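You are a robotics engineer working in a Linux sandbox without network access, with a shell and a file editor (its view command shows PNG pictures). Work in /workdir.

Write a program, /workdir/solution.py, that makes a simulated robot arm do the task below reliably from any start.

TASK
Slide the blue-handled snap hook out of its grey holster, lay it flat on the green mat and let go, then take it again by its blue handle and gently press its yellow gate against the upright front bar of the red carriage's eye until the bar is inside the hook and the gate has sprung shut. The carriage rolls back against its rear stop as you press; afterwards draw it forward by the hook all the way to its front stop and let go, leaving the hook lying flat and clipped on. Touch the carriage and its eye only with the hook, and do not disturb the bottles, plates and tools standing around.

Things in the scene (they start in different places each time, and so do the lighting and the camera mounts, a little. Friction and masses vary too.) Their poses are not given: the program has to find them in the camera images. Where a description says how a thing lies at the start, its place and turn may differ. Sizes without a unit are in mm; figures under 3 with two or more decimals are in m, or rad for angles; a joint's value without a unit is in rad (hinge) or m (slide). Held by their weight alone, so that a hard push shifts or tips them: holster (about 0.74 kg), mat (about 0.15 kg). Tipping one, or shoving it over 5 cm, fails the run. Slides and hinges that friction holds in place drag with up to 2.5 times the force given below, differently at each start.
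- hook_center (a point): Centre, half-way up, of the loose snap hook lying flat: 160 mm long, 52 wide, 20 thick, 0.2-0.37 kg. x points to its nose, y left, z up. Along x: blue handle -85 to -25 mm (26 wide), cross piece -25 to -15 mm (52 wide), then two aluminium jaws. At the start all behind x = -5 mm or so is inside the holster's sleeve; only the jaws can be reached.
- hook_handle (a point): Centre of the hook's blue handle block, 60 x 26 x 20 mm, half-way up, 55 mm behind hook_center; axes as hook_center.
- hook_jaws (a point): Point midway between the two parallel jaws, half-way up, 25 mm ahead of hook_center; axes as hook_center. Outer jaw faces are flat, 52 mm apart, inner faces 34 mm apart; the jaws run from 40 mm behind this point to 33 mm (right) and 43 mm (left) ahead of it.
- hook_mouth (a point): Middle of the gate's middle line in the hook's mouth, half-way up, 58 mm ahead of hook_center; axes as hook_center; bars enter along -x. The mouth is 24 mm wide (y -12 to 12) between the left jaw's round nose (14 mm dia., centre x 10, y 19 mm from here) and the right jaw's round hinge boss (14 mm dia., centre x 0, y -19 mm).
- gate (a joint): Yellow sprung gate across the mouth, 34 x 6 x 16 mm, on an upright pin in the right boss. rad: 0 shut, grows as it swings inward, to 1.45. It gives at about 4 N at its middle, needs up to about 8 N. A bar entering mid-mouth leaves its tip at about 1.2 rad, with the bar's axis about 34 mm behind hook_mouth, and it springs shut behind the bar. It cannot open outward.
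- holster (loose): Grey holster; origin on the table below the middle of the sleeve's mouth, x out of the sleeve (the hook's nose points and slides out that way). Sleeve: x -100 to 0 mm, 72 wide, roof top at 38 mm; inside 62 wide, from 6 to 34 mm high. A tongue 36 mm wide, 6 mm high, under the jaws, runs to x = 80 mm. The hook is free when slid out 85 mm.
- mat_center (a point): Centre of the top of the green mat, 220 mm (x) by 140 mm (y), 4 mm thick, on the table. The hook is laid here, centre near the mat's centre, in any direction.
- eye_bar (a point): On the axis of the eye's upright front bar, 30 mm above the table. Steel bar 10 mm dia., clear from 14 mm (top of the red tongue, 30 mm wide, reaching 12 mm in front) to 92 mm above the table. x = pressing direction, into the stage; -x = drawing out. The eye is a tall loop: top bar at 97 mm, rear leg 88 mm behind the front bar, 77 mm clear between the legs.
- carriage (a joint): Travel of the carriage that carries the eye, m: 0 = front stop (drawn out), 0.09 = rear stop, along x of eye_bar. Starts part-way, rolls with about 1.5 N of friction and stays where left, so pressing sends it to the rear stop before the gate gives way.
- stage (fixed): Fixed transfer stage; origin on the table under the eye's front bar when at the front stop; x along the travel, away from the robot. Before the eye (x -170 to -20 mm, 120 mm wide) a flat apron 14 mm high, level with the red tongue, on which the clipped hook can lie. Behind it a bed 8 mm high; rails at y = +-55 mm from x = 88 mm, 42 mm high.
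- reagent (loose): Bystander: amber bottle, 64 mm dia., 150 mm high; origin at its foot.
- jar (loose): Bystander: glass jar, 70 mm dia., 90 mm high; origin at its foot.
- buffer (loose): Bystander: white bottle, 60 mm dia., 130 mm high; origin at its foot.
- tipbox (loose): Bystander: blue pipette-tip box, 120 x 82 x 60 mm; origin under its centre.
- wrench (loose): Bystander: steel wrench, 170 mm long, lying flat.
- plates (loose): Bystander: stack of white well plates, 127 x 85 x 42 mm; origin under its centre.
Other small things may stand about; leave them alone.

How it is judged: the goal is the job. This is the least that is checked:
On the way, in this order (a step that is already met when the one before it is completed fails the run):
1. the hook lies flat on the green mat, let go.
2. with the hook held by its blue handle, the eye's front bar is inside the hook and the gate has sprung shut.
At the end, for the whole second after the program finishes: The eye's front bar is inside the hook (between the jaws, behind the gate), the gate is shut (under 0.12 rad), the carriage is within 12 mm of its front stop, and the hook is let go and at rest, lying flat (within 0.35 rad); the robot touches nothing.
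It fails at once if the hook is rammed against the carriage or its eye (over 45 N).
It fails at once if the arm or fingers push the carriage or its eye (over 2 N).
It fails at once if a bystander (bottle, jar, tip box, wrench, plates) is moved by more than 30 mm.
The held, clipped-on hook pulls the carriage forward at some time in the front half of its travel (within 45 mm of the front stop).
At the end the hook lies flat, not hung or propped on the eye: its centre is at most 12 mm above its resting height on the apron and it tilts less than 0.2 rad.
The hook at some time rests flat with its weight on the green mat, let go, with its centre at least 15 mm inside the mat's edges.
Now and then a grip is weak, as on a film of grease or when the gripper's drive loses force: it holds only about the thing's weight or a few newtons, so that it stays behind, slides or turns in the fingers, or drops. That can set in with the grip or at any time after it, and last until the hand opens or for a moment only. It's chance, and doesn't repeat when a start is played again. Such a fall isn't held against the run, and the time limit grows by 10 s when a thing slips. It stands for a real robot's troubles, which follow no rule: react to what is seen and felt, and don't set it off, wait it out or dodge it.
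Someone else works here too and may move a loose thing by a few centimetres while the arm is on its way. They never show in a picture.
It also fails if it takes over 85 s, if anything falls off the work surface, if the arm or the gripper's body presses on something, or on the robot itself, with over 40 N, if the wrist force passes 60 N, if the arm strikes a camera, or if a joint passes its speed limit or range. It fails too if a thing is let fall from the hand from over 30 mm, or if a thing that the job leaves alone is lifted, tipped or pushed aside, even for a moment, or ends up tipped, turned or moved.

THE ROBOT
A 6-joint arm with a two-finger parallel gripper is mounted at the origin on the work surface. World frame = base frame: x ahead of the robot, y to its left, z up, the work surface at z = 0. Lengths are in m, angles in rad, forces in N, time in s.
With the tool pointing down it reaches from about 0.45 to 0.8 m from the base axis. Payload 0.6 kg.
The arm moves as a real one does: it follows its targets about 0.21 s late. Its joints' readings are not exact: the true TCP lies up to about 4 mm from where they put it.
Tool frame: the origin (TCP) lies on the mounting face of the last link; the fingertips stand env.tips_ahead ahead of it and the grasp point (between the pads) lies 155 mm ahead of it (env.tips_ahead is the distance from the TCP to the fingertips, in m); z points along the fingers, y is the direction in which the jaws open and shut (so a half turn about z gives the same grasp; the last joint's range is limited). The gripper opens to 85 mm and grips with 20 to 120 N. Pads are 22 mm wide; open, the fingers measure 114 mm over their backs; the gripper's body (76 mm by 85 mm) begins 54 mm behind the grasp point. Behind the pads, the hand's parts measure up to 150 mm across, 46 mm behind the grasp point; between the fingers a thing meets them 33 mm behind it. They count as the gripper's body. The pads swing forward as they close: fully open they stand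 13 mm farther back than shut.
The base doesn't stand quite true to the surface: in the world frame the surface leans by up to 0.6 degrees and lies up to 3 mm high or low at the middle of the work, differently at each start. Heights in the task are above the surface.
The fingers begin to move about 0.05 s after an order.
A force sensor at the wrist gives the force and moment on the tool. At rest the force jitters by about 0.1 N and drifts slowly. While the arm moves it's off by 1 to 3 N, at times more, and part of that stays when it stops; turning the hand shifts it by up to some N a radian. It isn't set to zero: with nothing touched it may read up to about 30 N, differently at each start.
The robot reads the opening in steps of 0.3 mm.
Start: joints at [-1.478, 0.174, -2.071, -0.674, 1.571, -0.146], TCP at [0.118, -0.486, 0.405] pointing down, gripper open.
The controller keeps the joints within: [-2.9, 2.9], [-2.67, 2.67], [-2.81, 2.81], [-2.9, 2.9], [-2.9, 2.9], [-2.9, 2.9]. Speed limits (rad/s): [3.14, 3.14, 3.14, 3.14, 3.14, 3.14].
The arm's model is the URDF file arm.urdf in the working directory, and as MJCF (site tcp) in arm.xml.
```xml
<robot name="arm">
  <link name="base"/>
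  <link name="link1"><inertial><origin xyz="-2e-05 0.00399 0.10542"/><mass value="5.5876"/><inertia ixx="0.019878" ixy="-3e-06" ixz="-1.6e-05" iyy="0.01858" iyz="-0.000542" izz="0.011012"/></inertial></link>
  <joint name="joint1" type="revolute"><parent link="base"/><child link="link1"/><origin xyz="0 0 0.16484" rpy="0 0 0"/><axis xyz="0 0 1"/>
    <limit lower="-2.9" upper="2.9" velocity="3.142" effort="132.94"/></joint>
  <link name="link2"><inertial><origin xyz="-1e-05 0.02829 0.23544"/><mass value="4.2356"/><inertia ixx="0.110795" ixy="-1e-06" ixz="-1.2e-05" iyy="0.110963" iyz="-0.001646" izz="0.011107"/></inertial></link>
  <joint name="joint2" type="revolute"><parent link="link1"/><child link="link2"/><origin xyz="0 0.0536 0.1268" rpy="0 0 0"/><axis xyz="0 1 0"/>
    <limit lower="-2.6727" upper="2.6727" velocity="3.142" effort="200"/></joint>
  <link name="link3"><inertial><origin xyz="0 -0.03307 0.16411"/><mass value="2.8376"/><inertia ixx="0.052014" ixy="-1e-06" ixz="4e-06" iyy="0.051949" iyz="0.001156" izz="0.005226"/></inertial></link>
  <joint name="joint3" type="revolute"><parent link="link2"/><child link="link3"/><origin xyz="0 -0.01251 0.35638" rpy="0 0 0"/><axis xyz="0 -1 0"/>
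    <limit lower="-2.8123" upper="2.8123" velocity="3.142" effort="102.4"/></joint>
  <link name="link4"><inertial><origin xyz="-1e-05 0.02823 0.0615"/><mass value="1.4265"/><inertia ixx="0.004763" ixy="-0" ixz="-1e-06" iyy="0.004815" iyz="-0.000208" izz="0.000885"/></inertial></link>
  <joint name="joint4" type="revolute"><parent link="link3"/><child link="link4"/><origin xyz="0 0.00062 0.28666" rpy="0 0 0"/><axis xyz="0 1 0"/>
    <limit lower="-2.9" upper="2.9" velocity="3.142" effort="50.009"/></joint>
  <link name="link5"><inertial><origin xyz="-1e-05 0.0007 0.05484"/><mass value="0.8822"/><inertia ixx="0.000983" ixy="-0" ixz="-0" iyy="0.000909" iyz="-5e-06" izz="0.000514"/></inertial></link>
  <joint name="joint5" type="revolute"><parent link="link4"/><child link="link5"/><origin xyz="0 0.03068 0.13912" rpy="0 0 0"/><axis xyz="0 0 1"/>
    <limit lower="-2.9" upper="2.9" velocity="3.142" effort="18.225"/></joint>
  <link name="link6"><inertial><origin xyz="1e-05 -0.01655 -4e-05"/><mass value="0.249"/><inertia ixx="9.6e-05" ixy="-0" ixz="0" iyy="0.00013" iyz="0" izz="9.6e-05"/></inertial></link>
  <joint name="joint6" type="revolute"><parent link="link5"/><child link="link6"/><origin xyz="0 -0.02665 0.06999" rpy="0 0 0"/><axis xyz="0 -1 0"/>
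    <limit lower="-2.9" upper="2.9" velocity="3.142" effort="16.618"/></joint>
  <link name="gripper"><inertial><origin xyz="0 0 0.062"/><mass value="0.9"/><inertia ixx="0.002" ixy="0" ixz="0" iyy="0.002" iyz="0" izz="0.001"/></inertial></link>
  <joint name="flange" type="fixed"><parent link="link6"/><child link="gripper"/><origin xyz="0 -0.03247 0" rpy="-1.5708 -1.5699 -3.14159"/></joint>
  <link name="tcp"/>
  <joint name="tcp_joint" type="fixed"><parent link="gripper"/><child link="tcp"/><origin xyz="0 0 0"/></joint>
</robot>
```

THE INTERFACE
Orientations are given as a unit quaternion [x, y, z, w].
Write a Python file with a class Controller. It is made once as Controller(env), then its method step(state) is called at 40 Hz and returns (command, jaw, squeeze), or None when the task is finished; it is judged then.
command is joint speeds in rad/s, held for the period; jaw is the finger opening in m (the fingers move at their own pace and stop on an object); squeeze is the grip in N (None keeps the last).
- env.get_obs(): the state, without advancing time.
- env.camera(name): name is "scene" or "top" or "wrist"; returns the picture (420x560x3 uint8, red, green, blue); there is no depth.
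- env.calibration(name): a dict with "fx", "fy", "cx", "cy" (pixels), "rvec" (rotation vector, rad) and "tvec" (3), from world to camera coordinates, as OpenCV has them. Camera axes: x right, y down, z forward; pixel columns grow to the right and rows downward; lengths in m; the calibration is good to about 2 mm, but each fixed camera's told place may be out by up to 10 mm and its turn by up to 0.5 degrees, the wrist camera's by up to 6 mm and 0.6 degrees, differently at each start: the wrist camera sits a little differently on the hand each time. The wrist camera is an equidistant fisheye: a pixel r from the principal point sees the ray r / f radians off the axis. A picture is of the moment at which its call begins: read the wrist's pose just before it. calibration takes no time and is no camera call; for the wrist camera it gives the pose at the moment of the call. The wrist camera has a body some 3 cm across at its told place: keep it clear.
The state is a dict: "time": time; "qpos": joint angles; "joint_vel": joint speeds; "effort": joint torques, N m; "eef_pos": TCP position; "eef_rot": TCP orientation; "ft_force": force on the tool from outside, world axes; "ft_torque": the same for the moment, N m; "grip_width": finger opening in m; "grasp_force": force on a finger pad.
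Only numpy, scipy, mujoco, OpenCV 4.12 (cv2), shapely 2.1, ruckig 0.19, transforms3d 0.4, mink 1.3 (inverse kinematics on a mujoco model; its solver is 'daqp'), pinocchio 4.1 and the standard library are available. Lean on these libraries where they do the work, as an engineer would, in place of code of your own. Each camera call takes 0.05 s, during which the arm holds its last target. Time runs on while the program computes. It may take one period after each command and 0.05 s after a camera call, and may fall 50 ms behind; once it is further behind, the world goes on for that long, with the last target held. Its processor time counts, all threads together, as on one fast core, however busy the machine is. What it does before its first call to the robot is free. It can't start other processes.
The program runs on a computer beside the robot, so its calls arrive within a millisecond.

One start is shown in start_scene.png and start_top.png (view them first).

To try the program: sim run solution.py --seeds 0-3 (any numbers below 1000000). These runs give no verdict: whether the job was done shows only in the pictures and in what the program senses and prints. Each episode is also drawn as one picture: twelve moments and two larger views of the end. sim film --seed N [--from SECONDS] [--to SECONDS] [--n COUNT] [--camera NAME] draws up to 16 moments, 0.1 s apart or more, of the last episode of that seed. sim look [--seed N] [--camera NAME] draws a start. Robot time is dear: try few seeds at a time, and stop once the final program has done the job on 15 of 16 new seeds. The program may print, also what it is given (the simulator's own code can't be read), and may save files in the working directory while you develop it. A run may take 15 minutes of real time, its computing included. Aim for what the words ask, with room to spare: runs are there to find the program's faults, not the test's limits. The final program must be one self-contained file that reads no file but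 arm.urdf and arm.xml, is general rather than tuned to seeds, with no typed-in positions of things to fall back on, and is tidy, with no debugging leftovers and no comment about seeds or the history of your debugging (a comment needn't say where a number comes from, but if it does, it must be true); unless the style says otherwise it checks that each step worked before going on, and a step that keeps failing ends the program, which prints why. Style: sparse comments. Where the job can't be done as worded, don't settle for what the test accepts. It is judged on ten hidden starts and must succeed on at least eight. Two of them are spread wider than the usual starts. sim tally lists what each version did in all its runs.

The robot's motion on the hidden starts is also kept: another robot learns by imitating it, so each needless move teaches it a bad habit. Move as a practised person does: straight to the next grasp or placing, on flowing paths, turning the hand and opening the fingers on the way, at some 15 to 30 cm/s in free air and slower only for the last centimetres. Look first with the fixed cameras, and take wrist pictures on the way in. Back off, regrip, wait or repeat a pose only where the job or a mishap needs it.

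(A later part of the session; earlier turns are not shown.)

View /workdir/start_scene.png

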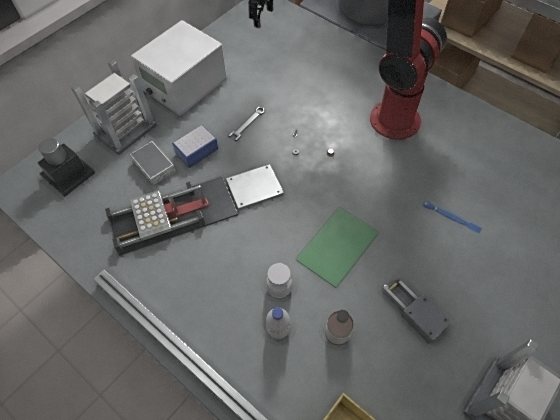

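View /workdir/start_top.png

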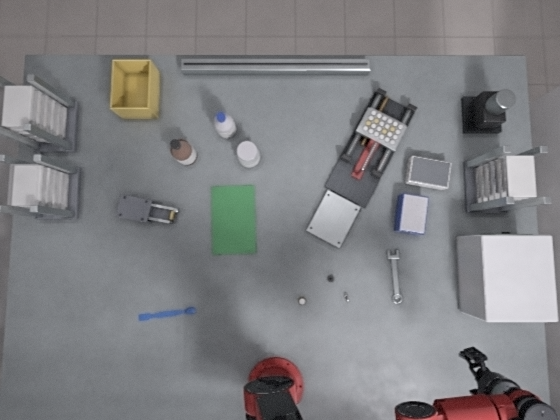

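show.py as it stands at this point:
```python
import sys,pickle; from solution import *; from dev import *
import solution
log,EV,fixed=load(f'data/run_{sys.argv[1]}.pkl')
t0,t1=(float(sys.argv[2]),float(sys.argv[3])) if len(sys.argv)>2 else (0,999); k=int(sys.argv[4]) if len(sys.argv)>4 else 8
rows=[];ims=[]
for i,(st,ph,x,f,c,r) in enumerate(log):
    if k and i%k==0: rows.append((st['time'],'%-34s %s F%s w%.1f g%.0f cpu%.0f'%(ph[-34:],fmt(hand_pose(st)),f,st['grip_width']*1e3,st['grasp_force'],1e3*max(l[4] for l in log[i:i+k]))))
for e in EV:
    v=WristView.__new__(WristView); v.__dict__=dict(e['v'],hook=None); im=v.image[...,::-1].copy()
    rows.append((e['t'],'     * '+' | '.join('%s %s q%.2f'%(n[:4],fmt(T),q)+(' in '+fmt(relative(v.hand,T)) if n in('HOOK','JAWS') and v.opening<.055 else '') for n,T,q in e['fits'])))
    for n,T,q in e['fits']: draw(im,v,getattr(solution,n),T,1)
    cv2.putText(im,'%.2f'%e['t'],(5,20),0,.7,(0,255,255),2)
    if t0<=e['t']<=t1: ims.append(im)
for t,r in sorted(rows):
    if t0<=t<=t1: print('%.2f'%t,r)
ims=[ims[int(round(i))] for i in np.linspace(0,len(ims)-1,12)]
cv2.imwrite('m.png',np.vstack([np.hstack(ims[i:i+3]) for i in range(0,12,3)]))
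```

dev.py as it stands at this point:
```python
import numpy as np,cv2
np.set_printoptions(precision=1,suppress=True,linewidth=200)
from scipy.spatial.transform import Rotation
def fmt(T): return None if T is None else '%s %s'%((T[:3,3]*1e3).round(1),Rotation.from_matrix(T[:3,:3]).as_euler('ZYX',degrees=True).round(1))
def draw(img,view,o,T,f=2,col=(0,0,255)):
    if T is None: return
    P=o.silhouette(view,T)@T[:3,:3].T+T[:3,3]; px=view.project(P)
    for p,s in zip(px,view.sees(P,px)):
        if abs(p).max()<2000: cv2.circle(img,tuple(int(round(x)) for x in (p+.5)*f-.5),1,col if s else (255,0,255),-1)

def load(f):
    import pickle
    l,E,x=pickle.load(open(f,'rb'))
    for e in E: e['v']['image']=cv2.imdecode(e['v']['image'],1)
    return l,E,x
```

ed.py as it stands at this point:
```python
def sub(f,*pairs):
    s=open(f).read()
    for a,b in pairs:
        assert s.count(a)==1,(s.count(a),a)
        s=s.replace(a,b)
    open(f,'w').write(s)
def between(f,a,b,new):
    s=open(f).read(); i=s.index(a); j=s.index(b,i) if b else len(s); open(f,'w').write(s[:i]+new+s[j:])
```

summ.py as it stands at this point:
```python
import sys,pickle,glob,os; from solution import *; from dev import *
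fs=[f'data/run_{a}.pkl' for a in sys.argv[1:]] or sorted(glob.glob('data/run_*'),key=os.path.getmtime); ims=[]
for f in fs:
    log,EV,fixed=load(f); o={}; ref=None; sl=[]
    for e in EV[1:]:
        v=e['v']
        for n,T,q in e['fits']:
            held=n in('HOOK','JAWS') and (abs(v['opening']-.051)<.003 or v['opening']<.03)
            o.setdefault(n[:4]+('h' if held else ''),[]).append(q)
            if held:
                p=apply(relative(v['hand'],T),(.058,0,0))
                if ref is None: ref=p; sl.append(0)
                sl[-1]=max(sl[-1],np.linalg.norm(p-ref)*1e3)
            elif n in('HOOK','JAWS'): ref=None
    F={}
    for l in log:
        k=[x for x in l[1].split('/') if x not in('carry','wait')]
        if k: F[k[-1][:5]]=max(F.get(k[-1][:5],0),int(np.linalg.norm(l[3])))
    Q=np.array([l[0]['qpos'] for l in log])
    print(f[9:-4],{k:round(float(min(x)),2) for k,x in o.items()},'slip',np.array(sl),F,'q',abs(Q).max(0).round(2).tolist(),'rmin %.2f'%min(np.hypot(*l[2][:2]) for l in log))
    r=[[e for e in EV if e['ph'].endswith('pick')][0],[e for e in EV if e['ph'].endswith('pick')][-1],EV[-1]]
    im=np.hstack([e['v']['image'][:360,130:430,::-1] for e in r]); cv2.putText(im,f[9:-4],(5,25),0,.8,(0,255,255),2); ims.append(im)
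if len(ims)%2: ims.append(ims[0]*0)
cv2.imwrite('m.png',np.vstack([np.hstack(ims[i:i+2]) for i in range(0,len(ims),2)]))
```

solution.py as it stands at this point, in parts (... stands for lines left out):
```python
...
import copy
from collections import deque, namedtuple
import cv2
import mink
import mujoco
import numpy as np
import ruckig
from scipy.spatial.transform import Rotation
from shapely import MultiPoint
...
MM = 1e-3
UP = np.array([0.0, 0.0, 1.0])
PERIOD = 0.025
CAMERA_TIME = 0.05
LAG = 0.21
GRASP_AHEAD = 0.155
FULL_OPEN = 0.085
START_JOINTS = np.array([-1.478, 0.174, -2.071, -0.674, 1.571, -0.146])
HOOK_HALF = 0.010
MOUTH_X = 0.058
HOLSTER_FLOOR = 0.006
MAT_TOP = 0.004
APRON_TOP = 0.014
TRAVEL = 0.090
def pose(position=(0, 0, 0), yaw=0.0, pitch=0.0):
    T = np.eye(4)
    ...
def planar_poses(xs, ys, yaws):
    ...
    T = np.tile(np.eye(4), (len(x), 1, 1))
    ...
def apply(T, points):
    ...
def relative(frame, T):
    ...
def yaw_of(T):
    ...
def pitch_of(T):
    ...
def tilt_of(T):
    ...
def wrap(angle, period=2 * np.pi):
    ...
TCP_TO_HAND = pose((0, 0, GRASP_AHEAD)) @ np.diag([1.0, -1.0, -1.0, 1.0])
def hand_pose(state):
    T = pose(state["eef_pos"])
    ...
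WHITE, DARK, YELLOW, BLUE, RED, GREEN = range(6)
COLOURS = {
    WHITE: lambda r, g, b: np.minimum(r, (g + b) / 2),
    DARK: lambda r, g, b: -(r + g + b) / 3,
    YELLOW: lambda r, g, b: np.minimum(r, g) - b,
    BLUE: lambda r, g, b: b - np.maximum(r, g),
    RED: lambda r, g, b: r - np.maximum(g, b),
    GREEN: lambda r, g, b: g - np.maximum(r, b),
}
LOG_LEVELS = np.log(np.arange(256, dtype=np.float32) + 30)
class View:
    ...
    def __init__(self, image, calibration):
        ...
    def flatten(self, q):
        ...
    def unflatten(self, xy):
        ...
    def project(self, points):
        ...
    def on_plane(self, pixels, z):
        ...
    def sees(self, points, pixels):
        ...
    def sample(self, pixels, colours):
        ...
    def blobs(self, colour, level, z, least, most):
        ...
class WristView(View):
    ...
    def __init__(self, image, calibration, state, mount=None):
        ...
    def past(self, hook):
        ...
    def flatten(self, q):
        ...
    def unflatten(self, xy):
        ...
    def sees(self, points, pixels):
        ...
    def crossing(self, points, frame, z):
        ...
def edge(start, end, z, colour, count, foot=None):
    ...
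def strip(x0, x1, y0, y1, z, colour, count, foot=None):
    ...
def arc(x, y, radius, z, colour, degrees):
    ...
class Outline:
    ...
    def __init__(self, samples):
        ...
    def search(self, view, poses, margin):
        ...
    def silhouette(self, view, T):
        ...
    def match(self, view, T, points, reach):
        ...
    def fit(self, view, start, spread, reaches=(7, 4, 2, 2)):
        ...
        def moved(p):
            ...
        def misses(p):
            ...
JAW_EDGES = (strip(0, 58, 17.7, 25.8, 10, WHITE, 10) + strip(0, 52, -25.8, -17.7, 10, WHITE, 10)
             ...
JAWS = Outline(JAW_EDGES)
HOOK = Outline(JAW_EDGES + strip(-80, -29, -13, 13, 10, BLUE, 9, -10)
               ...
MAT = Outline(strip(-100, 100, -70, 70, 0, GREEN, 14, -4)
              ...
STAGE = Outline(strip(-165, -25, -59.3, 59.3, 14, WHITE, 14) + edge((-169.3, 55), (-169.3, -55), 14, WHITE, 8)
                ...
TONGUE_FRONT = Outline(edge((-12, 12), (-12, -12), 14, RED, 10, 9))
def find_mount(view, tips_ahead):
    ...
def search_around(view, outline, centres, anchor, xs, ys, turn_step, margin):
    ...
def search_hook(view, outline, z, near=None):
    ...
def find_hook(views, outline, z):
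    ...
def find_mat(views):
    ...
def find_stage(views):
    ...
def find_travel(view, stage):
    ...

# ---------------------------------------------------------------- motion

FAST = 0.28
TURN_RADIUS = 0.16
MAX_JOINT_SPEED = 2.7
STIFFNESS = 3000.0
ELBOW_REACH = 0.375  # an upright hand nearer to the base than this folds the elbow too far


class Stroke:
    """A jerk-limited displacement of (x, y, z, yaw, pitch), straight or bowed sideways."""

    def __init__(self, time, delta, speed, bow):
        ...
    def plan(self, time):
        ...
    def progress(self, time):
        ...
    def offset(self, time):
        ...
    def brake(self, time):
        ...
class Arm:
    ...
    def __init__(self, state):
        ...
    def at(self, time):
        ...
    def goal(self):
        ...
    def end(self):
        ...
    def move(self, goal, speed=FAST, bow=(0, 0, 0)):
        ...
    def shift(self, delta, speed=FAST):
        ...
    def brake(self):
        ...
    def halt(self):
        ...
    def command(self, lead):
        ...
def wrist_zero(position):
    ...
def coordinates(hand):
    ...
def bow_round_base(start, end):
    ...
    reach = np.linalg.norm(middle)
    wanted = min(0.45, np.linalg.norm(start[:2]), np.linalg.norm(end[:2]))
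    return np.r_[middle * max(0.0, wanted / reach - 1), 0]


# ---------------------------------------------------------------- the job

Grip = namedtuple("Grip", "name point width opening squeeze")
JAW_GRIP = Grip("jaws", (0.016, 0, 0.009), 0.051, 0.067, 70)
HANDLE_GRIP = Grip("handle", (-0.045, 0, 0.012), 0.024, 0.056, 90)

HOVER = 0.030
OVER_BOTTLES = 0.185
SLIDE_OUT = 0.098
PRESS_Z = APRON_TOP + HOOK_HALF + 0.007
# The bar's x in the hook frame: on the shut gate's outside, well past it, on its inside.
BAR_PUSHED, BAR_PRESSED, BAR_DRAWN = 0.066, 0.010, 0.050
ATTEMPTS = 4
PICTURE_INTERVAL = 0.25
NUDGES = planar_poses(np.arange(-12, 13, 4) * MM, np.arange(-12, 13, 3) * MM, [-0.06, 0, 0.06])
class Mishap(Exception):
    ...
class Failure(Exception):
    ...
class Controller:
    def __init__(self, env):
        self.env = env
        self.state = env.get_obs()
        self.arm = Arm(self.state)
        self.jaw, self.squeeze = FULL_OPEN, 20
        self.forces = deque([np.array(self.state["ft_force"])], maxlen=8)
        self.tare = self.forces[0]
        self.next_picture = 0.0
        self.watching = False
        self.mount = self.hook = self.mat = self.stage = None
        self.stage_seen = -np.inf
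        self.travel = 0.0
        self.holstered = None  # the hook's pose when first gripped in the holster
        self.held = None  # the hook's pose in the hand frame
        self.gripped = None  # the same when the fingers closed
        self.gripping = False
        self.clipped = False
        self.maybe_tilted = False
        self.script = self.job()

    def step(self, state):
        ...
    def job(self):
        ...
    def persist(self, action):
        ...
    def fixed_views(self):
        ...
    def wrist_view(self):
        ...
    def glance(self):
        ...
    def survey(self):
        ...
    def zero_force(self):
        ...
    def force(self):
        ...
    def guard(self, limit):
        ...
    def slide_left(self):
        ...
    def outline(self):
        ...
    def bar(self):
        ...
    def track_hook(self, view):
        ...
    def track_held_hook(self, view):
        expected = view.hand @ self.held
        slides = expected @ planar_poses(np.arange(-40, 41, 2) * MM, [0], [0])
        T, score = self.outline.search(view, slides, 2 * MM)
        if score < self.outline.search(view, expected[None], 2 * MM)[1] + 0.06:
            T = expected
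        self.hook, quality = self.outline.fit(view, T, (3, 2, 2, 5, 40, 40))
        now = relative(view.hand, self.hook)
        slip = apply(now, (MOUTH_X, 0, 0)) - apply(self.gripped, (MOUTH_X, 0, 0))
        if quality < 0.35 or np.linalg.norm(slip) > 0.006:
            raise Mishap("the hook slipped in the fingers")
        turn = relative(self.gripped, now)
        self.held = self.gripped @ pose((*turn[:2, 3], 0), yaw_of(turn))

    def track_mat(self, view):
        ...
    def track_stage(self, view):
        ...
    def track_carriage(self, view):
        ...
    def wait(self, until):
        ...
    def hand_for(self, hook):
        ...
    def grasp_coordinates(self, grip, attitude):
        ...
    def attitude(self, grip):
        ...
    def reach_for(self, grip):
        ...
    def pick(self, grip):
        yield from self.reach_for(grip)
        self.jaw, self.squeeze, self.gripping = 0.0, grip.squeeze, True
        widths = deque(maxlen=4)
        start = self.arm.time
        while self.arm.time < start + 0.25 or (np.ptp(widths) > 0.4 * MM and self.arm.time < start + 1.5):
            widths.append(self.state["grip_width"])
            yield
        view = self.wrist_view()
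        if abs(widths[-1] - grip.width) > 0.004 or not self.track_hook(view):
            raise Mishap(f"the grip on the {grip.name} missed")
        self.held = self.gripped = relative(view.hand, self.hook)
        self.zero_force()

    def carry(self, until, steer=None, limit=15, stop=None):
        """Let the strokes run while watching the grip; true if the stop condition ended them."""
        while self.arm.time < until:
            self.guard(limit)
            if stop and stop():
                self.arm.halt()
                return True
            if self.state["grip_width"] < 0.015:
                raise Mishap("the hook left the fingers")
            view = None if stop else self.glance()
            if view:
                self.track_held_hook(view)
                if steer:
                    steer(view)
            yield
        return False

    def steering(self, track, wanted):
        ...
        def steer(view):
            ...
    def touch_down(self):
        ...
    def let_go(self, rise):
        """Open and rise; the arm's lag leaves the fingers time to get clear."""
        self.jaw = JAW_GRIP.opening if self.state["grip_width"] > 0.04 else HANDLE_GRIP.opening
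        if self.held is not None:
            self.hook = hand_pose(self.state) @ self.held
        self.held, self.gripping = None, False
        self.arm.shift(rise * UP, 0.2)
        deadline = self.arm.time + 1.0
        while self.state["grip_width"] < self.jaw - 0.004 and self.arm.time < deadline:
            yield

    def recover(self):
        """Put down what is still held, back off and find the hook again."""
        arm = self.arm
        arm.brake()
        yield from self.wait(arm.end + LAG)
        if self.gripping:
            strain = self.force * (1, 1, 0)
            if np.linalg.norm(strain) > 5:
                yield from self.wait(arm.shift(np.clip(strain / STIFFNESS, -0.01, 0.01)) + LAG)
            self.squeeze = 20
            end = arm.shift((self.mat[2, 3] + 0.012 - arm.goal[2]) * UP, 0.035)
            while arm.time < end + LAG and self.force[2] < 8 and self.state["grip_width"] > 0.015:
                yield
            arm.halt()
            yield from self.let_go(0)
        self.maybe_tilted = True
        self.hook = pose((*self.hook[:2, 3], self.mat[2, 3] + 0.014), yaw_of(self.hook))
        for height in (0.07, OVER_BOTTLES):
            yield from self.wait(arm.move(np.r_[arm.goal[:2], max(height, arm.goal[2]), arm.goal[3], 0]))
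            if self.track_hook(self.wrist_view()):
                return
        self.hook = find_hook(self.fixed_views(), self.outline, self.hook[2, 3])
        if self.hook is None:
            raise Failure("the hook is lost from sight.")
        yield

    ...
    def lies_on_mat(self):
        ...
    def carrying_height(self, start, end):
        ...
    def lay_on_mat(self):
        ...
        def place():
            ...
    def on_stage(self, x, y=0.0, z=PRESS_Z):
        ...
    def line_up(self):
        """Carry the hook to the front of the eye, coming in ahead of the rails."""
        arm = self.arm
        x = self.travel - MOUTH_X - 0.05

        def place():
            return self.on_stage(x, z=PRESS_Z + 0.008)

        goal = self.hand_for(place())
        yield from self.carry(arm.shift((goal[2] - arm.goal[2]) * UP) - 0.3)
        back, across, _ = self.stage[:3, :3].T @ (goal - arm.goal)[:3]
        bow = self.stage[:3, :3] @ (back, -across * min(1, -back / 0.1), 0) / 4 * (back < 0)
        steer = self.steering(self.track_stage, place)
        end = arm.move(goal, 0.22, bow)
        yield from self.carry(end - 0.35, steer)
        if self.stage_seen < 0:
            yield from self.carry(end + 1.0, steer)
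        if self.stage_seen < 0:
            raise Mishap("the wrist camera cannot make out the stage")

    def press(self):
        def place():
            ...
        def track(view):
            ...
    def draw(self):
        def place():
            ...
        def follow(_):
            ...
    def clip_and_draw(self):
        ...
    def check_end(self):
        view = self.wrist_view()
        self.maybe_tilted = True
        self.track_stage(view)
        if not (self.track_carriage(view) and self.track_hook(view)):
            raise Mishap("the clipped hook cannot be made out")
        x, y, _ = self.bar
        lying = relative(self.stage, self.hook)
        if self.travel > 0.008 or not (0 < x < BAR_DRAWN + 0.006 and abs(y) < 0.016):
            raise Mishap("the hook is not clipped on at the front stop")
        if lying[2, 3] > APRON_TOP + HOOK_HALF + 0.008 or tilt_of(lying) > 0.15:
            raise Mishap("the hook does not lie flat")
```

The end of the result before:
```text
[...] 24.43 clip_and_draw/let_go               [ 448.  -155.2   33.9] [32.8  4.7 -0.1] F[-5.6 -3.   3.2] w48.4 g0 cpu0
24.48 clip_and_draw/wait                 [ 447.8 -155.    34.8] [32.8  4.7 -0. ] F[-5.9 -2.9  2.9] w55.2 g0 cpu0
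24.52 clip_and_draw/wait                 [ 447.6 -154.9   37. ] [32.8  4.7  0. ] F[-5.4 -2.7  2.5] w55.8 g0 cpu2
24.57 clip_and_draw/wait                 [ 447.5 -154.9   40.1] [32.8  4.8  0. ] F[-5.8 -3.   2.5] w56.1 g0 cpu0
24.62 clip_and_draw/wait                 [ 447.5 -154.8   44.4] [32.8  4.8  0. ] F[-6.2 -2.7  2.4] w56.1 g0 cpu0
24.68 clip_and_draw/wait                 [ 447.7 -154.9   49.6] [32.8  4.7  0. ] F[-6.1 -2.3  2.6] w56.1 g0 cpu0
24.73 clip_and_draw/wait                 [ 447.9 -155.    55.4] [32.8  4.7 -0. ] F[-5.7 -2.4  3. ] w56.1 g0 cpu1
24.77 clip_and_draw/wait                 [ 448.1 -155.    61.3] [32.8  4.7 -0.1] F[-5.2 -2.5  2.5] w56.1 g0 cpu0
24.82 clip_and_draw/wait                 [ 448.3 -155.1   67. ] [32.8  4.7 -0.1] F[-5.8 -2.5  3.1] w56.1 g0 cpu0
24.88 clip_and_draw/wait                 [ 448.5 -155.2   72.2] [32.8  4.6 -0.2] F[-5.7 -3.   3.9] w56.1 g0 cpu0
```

```bash
cd /workdir; python3 show.py 78 13.2 13.7 1 | cut -c1-150; python3 -c "
from dev import *
log,_,_=load('data/run_78.pkl')
from solution import *
np.set_printoptions(precision=3)
for l in log[::4]:
    s=l[0]
    if 10.8<s['time']<13 or 16<s['time']<19.5:
        R=hand_pose(s)[:3,:3]; print('%.2f'%s['time'],R.T@(s['ft_force']),R.T@s['ft_torque'])
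" | head -60
```

```text
13.20 recover                            [333.2 118.1  33. ] [26.9 -0.3 -0. ] F[-0.8 -0.1 -0.6] w23.8 g91 cpu0
13.22 recover                            [333.4 118.1  32.3] [26.9 -0.3 -0. ] F[-0.9 -0.3  0.6] w23.8 g91 cpu1
13.25 recover                            [333.6 118.2  31.7] [26.9 -0.4 -0. ] F[-0.8 -0.1  1.9] w23.8 g91 cpu0
13.28 recover                            [333.8 118.3  31. ] [26.9 -0.4 -0.1] F[-1.  -0.1  3.3] w23.8 g92 cpu0
13.30 recover                            [334.  118.3  30.3] [26.9 -0.5 -0.1] F[-1.4 -0.3  4.5] w23.8 g92 cpu1
13.32 recover                            [334.3 118.5  29.7] [26.9 -0.6 -0.1] F[-1.4 -0.4  5.6] w23.8 g92 cpu0
13.35 recover                            [334.5 118.5  29. ] [26.9 -0.6 -0.1] F[-0.3 -0.4  5.2] w23.8 g91 cpu0
13.38 recover                            [334.4 118.6  27.9] [26.9 -0.6 -0. ] F[-0.3 -0.1  4.4] w23.8 g92 cpu0
13.40 recover                            [334.3 118.4  27. ] [26.9 -0.5 -0.1] F[-1.2 -0.3  4.7] w23.8 g92 cpu0
13.43 recover                            [334.5 118.4  26.5] [26.9 -0.6 -0.1] F[-0.9 -0.6  6.8] w23.8 g92 cpu0
13.45 recover/let_go                     [334.9 118.5  26.4] [26.9 -0.7 -0.1] F[-3.  -1.  14.6] w23.8 g94 cpu2
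13.47 recover/let_go                     [335.3 118.6  26.4] [26.9 -0.9 -0.2] F[-6.3 -1.7 24.2] w23.8 g95 cpu1
13.50 recover/let_go                     [335.9 118.7  26.4] [26.9 -1.1 -0.2] F[-7.9 -1.8 31.4] w23.8 g96 cpu0
13.53 recover/let_go                     [335.9 118.6  25.6] [26.9 -1.  -0.2] F[-3.   0.5 21.7] w26.1 g2 cpu2
13.55 recover/let_go                     [334.  118.1  22.5] [26.9 -0.4 -0.1] F[2.  1.8 1.1] w29.7 g1 cpu0
13.57 recover/let_go                     [333.9 117.4  22.2] [26.9 -0.3 -0.2] F[ 2.1 -0.9 -3. ] w33.3 g1 cpu0
13.60 recover/let_go                     [333.4 117.4  22.2] [26.9 -0.2 -0.1] F[ 1.6 -1.7 -1.3] w37.1 g0 cpu0
13.62 recover/let_go                     [332.8 117.8  21.9] [26.9 -0.1 -0.1] F[ 0.4  0.1 -3.2] w40.7 g0 cpu1
13.65 recover/let_go                     [332.5 117.8  21.5] [26.9 -0.  -0. ] F[ 0.4  1.  -4.1] w44.5 g0 cpu0
13.68 recover/let_go                     [332.5 117.5  21.8] [26.9 -0.  -0. ] F[ 0.3  0.4 -4.4] w48.1 g0 cpu1
13.70 recover/let_go                     [332.8 117.4  22.2] [26.9 -0.1 -0.1] F[ 0.5 -0.2 -3.6] w52.0 g0 cpu0
10.82 [ -2.954 -12.681  -8.247] [-0.022  0.135 -0.212]
10.93 [ -2.953 -13.324  -8.295] [-0.027  0.139 -0.238]
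11.03 [ -2.731 -13.133  -8.135] [-0.003  0.136 -0.243]
11.12 [ -1.988 -13.114  -5.662] [ 0.054  0.023 -0.203]
11.22 [ -4.341 -13.385  -1.881] [ 0.158  0.431 -0.202]
11.38 [ -4.36  -13.325  -0.789] [ 0.193  0.516 -0.195]
11.47 [ -4.772 -13.345  -0.981] [ 0.174  0.516 -0.213]
11.62 [ -3.459 -13.408 -11.935] [-0.003  0.289 -0.24 ]
11.72 [ -3.19  -13.543 -11.118] [-0.01   0.26  -0.224]
11.88 [ -3.003 -13.01  -10.678] [-0.006  0.234 -0.234]
11.97 [ -2.656 -13.643 -10.517] [-0.005  0.211 -0.235]
12.12 [ -2.451 -13.235 -11.51 ] [-0.004  0.229 -0.223]
12.22 [ -3.63  -12.772 -10.178] [-0.03   0.288 -0.216]
12.32 [ -3.516 -13.708 -11.305] [-0.033  0.295 -0.23 ]
12.43 [ -3.565 -13.161 -10.581] [-0.03   0.266 -0.241]
12.53 [ -3.419 -12.994 -10.62 ] [-0.02   0.251 -0.23 ]
12.62 [ -3.202 -12.766 -10.585] [-0.004  0.259 -0.211]
12.72 [ -3.41  -13.084 -10.453] [-0.017  0.241 -0.214]
12.82 [ -3.451 -12.868 -10.726] [-0.     0.27  -0.232]
12.93 [ -3.102 -13.309 -10.576] [-0.021  0.238 -0.226]
16.07 [ -3.987 -13.216  -5.641] [ 0.13   0.459 -0.207]
16.18 [ -4.665 -12.954  -2.064] [ 0.173  0.563 -0.193]
16.38 [ -5.129 -12.665  -0.766] [ 0.212  0.682 -0.181]
16.48 [ -4.043 -12.769  -3.471] [ 0.144  0.426 -0.165]
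16.62 [ -1.737 -12.933 -12.427] [ 0.022  0.122 -0.22 ]
16.73 [ -1.648 -12.621 -11.683] [ 0.018  0.095 -0.225]
16.88 [ -1.594 -12.783 -11.532] [ 0.039  0.09  -0.217]
16.98 [ -1.804 -12.907 -11.187] [ 0.029  0.105 -0.21 ]
17.12 [ -1.585 -11.837 -11.118] [ 0.074  0.075 -0.213]
17.23 [ -2.012 -12.396 -12.337] [ 0.043  0.149 -0.217]
17.38 [ -2.6   -12.364 -12.115] [ 0.083  0.118 -0.202]
17.48 [ -2.166 -12.887 -11.6  ] [ 0.015  0.134 -0.214]
17.62 [ -3.015 -11.374 -11.74 ] [ 0.094  0.163 -0.221]
17.73 [ -1.801 -11.871 -11.436] [ 0.008  0.151 -0.218]
17.88 [ -2.425 -12.214 -10.993] [ 0.062  0.124 -0.213]
17.98 [ -3.2   -12.43  -11.267] [ 0.002  0.154 -0.208]
18.12 [ -3.184 -11.897 -10.778] [ 0.05   0.127 -0.213]
18.23 [ -3.727 -12.55  -11.1  ] [-0.015  0.163 -0.226]
18.38 [ -3.644 -13.678 -10.703] [-0.062  0.186 -0.227]
18.48 [ -4.336 -13.628 -10.755] [-0.116  0.225 -0.221]
18.62 [ -4.168 -13.03  -11.686] [-0.029  0.167 -0.238]
18.73 [ -4.125 -13.273 -11.738] [-0.029  0.173 -0.217]
18.88 [ -4.055 -12.574 -11.211] [-0.014  0.172 -0.226]
18.98 [ -3.517 -12.053 -11.531] [ 0.011  0.147 -0.224]
19.12 [ -4.459 -12.73  -11.904] [ 0.003  0.155 -0.21 ]
19.23 [ -8.11  -13.204 -11.994] [-0.103  0.996 -0.278]
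19.38 [ -7.82  -12.458 -12.471] [ 0.077  0.963 -0.189]
19.48 [ -7.571 -12.235 -12.648] [ 0.044  0.974 -0.199]
Traceback (most recent call last):
  File "/workdir/show.py", line 16, in <module>
    ims=[ims[int(round(i))] for i in np.linspace(0,len(ims)-1,12)]
         ~~~^^^^^^^^^^^^^^^
IndexError: list index out of range
```

```bash
cd /workdir; python3 - <<'E'
from ed import *
between('part2.py','    def recover(self):','        self.maybe_tilted = True','''    def put_down(self):
        """Lower a hook that may hang askew; while it is high, press hard enough to swing it level."""
        arm = self.arm
        strain = self.force * (1, 1, 0)
        if np.linalg.norm(strain) > 8:
            yield from self.wait(arm.shift(np.clip(strain / STIFFNESS, -0.01, 0.01)) + 2 * LAG)
        self.zero_force()
        lowest = self.mat[2, 3] + 0.008
        end = arm.shift((lowest - arm.goal[2]) * UP, 0.025)
        while arm.time < end + LAG and self.state["grip_width"] > EMPTY_WIDTH:
            if self.force[2] > (18 if hand_pose(self.state)[2, 3] > lowest + 0.033 else 5):
                break
            yield
        arm.halt()
        yield from self.let_go(0)

    def recover(self):
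        """Put down what is still held, back off and find the hook again."""
        arm = self.arm
        arm.brake()
        yield from self.wait(arm.end + LAG)
        if self.grip:
            yield from self.put_down()
''')
sub('part2.py',('''["grip_width"] < 0.015''','''["grip_width"] < EMPTY_WIDTH'''),("HOVER = 0.030\n","EMPTY_WIDTH = 0.015\nHOVER = 0.030\n"),
("        self.gripping = False\n","        self.grip = None\n"),("self.gripping = 0.0, grip.squeeze, True","self.grip = 0.0, grip.squeeze, grip"),
('''self.jaw = JAW_GRIP.opening if self.state["grip_width"] > 0.04 else HANDLE_GRIP.opening''','''self.jaw = np.clip(self.state["grip_width"] + 0.012, self.grip.opening, FULL_OPEN)'''),
("self.held, self.gripping = None, False","self.held = self.grip = None"),
("name point width opening squeeze","name point width opening squeeze play"),("0.067, 70)","0.067, 70, 0.008)"),("0.056, 90)","0.056, 90, 0.006)"),
("np.linalg.norm(slip) > 0.006","np.linalg.norm(slip) > self.grip.play"),
('''        bow = self.stage[:3, :3] @ (back, -across * min(1, -back / 0.1), 0) / 4 * (back < 0)
''','''        beside_rails = np.clip((relative(self.stage, self.hook)[0, 3] + 0.02) / 0.08, 0, 1)
        bow = self.stage[:3, :3] @ (min(back, 0), -across, 0) / 4 * beside_rails
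'''),("ELBOW_REACH = 0.375","ELBOW_REACH = 0.38"))
E
cat part1.py part2.py > solution.py
cat > tail_inj.py <<'E'

_D=Controller
class Controller(_D):
    t0=None; over=False
    def step(s,st):
        r=super().step(st)
        if r is None: return r
        ph,delay,gap,dur=INJ
        if s.t0 is None and ph in s.phase(): s.t0=st['time']+delay
        if s.t0 is not None and not s.over and st['time']>s.t0:
            if r[1]>0 or st['time']>s.t0+dur: s.over=True; print('injected %.1f-%.1f'%(s.t0,st['time']))
            else: r=(r[0],gap,r[2])
        return r
E
cat > inj.sh <<'E'
(cat solution.py tail_dev.py tail_inj.py; echo "INJ=$2") > inj_$1.py; sim run inj_$1.py --seeds $1 | grep -v -e printed: -e '^1 run' | sed 's/(forces smoothed.*limit)//'
E
mv data/run_* old/
sh inj.sh 7 "('lay_on_mat/carry',.3,.0535,9)"; sh inj.sh 8 "('lay_on_mat/carry',1.5,.056,.3)"; sh inj.sh 11 "('lay_on_mat/carry',1.05,.054,9)"; sh inj.sh 12 "('line_up',1.9,.029,.35)"; sh inj.sh 13 "('press',2.1,.0265,9)"; sh inj.sh 15 "('/draw',.9,.0268,9)"; python3 summ.py
```

View /workdir/m.png

```text
seed 7: ran (24.82 s, 0.22 s of it while the program computed)
  peaks : {'wrist_N': 18.45, 'joint_speed': 0.64}
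    6.6 s: the hook slipped in the fingers
    injected 6.1-7.6
    Done: hook clipped on, carriage 2 mm from its front stop.
    data/run_142.pkl
seed 7 drawn, picture: /workdir/pics/film_20_7.png
seed 8: ran (24.54 s, 0.27 s of it while the program computed)
  peaks : {'wrist_N': 18.92, 'joint_speed': 0.67}; upsets: ['mat was moved 16 mm at 6.3 s']
    injected 7.1-7.4
    7.6 s: the hook slipped in the fingers
    Done: hook clipped on, carriage 1 mm from its front stop.
    data/run_141.pkl
seed 8 drawn, picture: /workdir/pics/film_21_8.png
seed 11: ran (26.91 s, 0.26 s of it while the program computed)
  peaks : {'wrist_N': 11.54, 'joint_speed': 0.75}
    7.1 s: the hook slipped in the fingers
    injected 6.6-8.7
    Done: hook clipped on, carriage 1 mm from its front stop.
    data/run_743.pkl
seed 11 drawn, picture: /workdir/pics/film_22_11.png
seed 12: ran (24.84 s, 0.37 s of it while the program computed)
  peaks : {'wrist_N': 43.7, 'joint_speed': 0.7}
    13.1 s: the hook slipped in the fingers
    injected 12.7-13.1
    Done: hook clipped on, carriage 0 mm from its front stop.
    data/run_238.pkl
seed 12 drawn, picture: /workdir/pics/film_23_12.png
seed 13: ran (30.29 s, 0.32 s of it while the program computed)
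  peaks : {'wrist_N': 18.15, 'joint_speed': 0.73}; upsets: ['mat was moved 32 mm at 2.6 s']
    15.8 s: the hook slipped in the fingers
    injected 14.2-17.0
    Done: hook clipped on, carriage 0 mm from its front stop.
    data/run_460.pkl
seed 13 drawn, picture: /workdir/pics/film_24_13.png
seed 15: ran (34.85 s, 0.28 s of it while the program computed)
  peaks : {'wrist_N': 58.22, 'joint_speed': 0.7}
    16.1 s: the hook slipped in the fingers
    injected 15.7-17.0
    22.6 s: the hand met something unexpected
    Done: hook clipped on, carriage 0 mm from its front stop.
    data/run_98.pkl
seed 15 drawn, picture: /workdir/pics/film_25_15.png
142 {'STAG': 0.74, 'JAWS': 0.8, 'JAWSh': 0.86, 'MAT': 0.0, 'HOOK': 0.84, 'HOOKh': 0.69, 'TONG': 0.9} slip [39.3  0.8  1.2] {'': 6, 'reach': 2, 'pick': 3, 'lay_o': 5, 'recov': 1, 'put_d': 1, 'let_g': 21, 'touch': 7, 'line_': 5, 'press': 7, 'draw': 7, 'clip_': 7} q [1.48, 0.94, 2.32, 1.46, 1.59, 2.01] rmin 0.43
141 {'STAG': 0.95, 'JAWS': 0.8, 'JAWSh': 0.8, 'MAT': 0.25, 'HOOKh': 0.64, 'HOOK': 0.22, 'TONG': 1.0} slip [1.3 0.7 1.5] {'': 6, 'reach': 16, 'pick': 4, 'lay_o': 9, 'recov': 18, 'let_g': 15, 'touch': 8, 'line_': 5, 'press': 7, 'draw': 9, 'clip_': 6} q [1.48, 0.93, 2.31, 1.5, 1.58, 2.28] rmin 0.43
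743 {'STAG': 0.82, 'JAWS': 0.86, 'JAWSh': 0.84, 'MAT': 0.0, 'HOOK': 0.26, 'HOOKh': 0.7, 'TONG': 1.0} slip [1.4 2.1 1.5] {'': 6, 'reach': 3, 'pick': 5, 'lay_o': 5, 'recov': 2, 'put_d': 1, 'let_g': 11, 'touch': 7, 'line_': 5, 'press': 7, 'draw': 6, 'clip_': 6} q [1.48, 0.99, 2.33, 1.6, 1.64, 1.88] rmin 0.43
238 {'STAG': 0.8, 'JAWS': 0.75, 'JAWSh': 0.76, 'MAT': 0.42, 'HOOKh': 0.22, 'HOOK': 0.75, 'TONG': 0.7} slip [ 1.5 37.3  1.6] {'': 6, 'reach': 21, 'pick': 6, 'lay_o': 5, 'touch': 7, 'let_g': 24, 'line_': 7, 'press': 7, 'recov': 21, 'put_d': 16, 'draw': 7, 'clip_': 7} q [1.48, 0.93, 2.61, 1.83, 1.57, 2.48] rmin 0.40
460 {'STAG': 0.86, 'JAWS': 0.88, 'JAWSh': 0.82, 'MAT': 0.0, 'HOOKh': 0.36, 'HOOK': 0.41, 'TONG': 0.7} slip [ 1.8 22.1  1.5] {'': 6, 'reach': 2, 'pick': 3, 'lay_o': 5, 'touch': 7, 'let_g': 22, 'line_': 12, 'press': 7, 'draw': 6, 'recov': 2, 'put_d': 1, 'clip_': 6} q [1.48, 1.01, 2.32, 1.56, 1.57, 2.33] rmin 0.43
98 {'STAG': 0.82, 'JAWS': 0.77, 'JAWSh': 0.75, 'MAT': 0.0, 'HOOKh': 0.7, 'HOOK': 0.31, 'TONG': 1.0} slip [ 1.6 23.6  0.6  0.8] {'': 6, 'reach': 4, 'pick': 5, 'lay_o': 5, 'touch': 7, 'let_g': 29, 'line_': 7, 'press': 9, 'draw': 8, 'recov': 61, 'put_d': 34, 'clip_': 6} q [1.48, 1.0, 2.5, 1.82, 1.57, 2.08] rmin 0.43
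```

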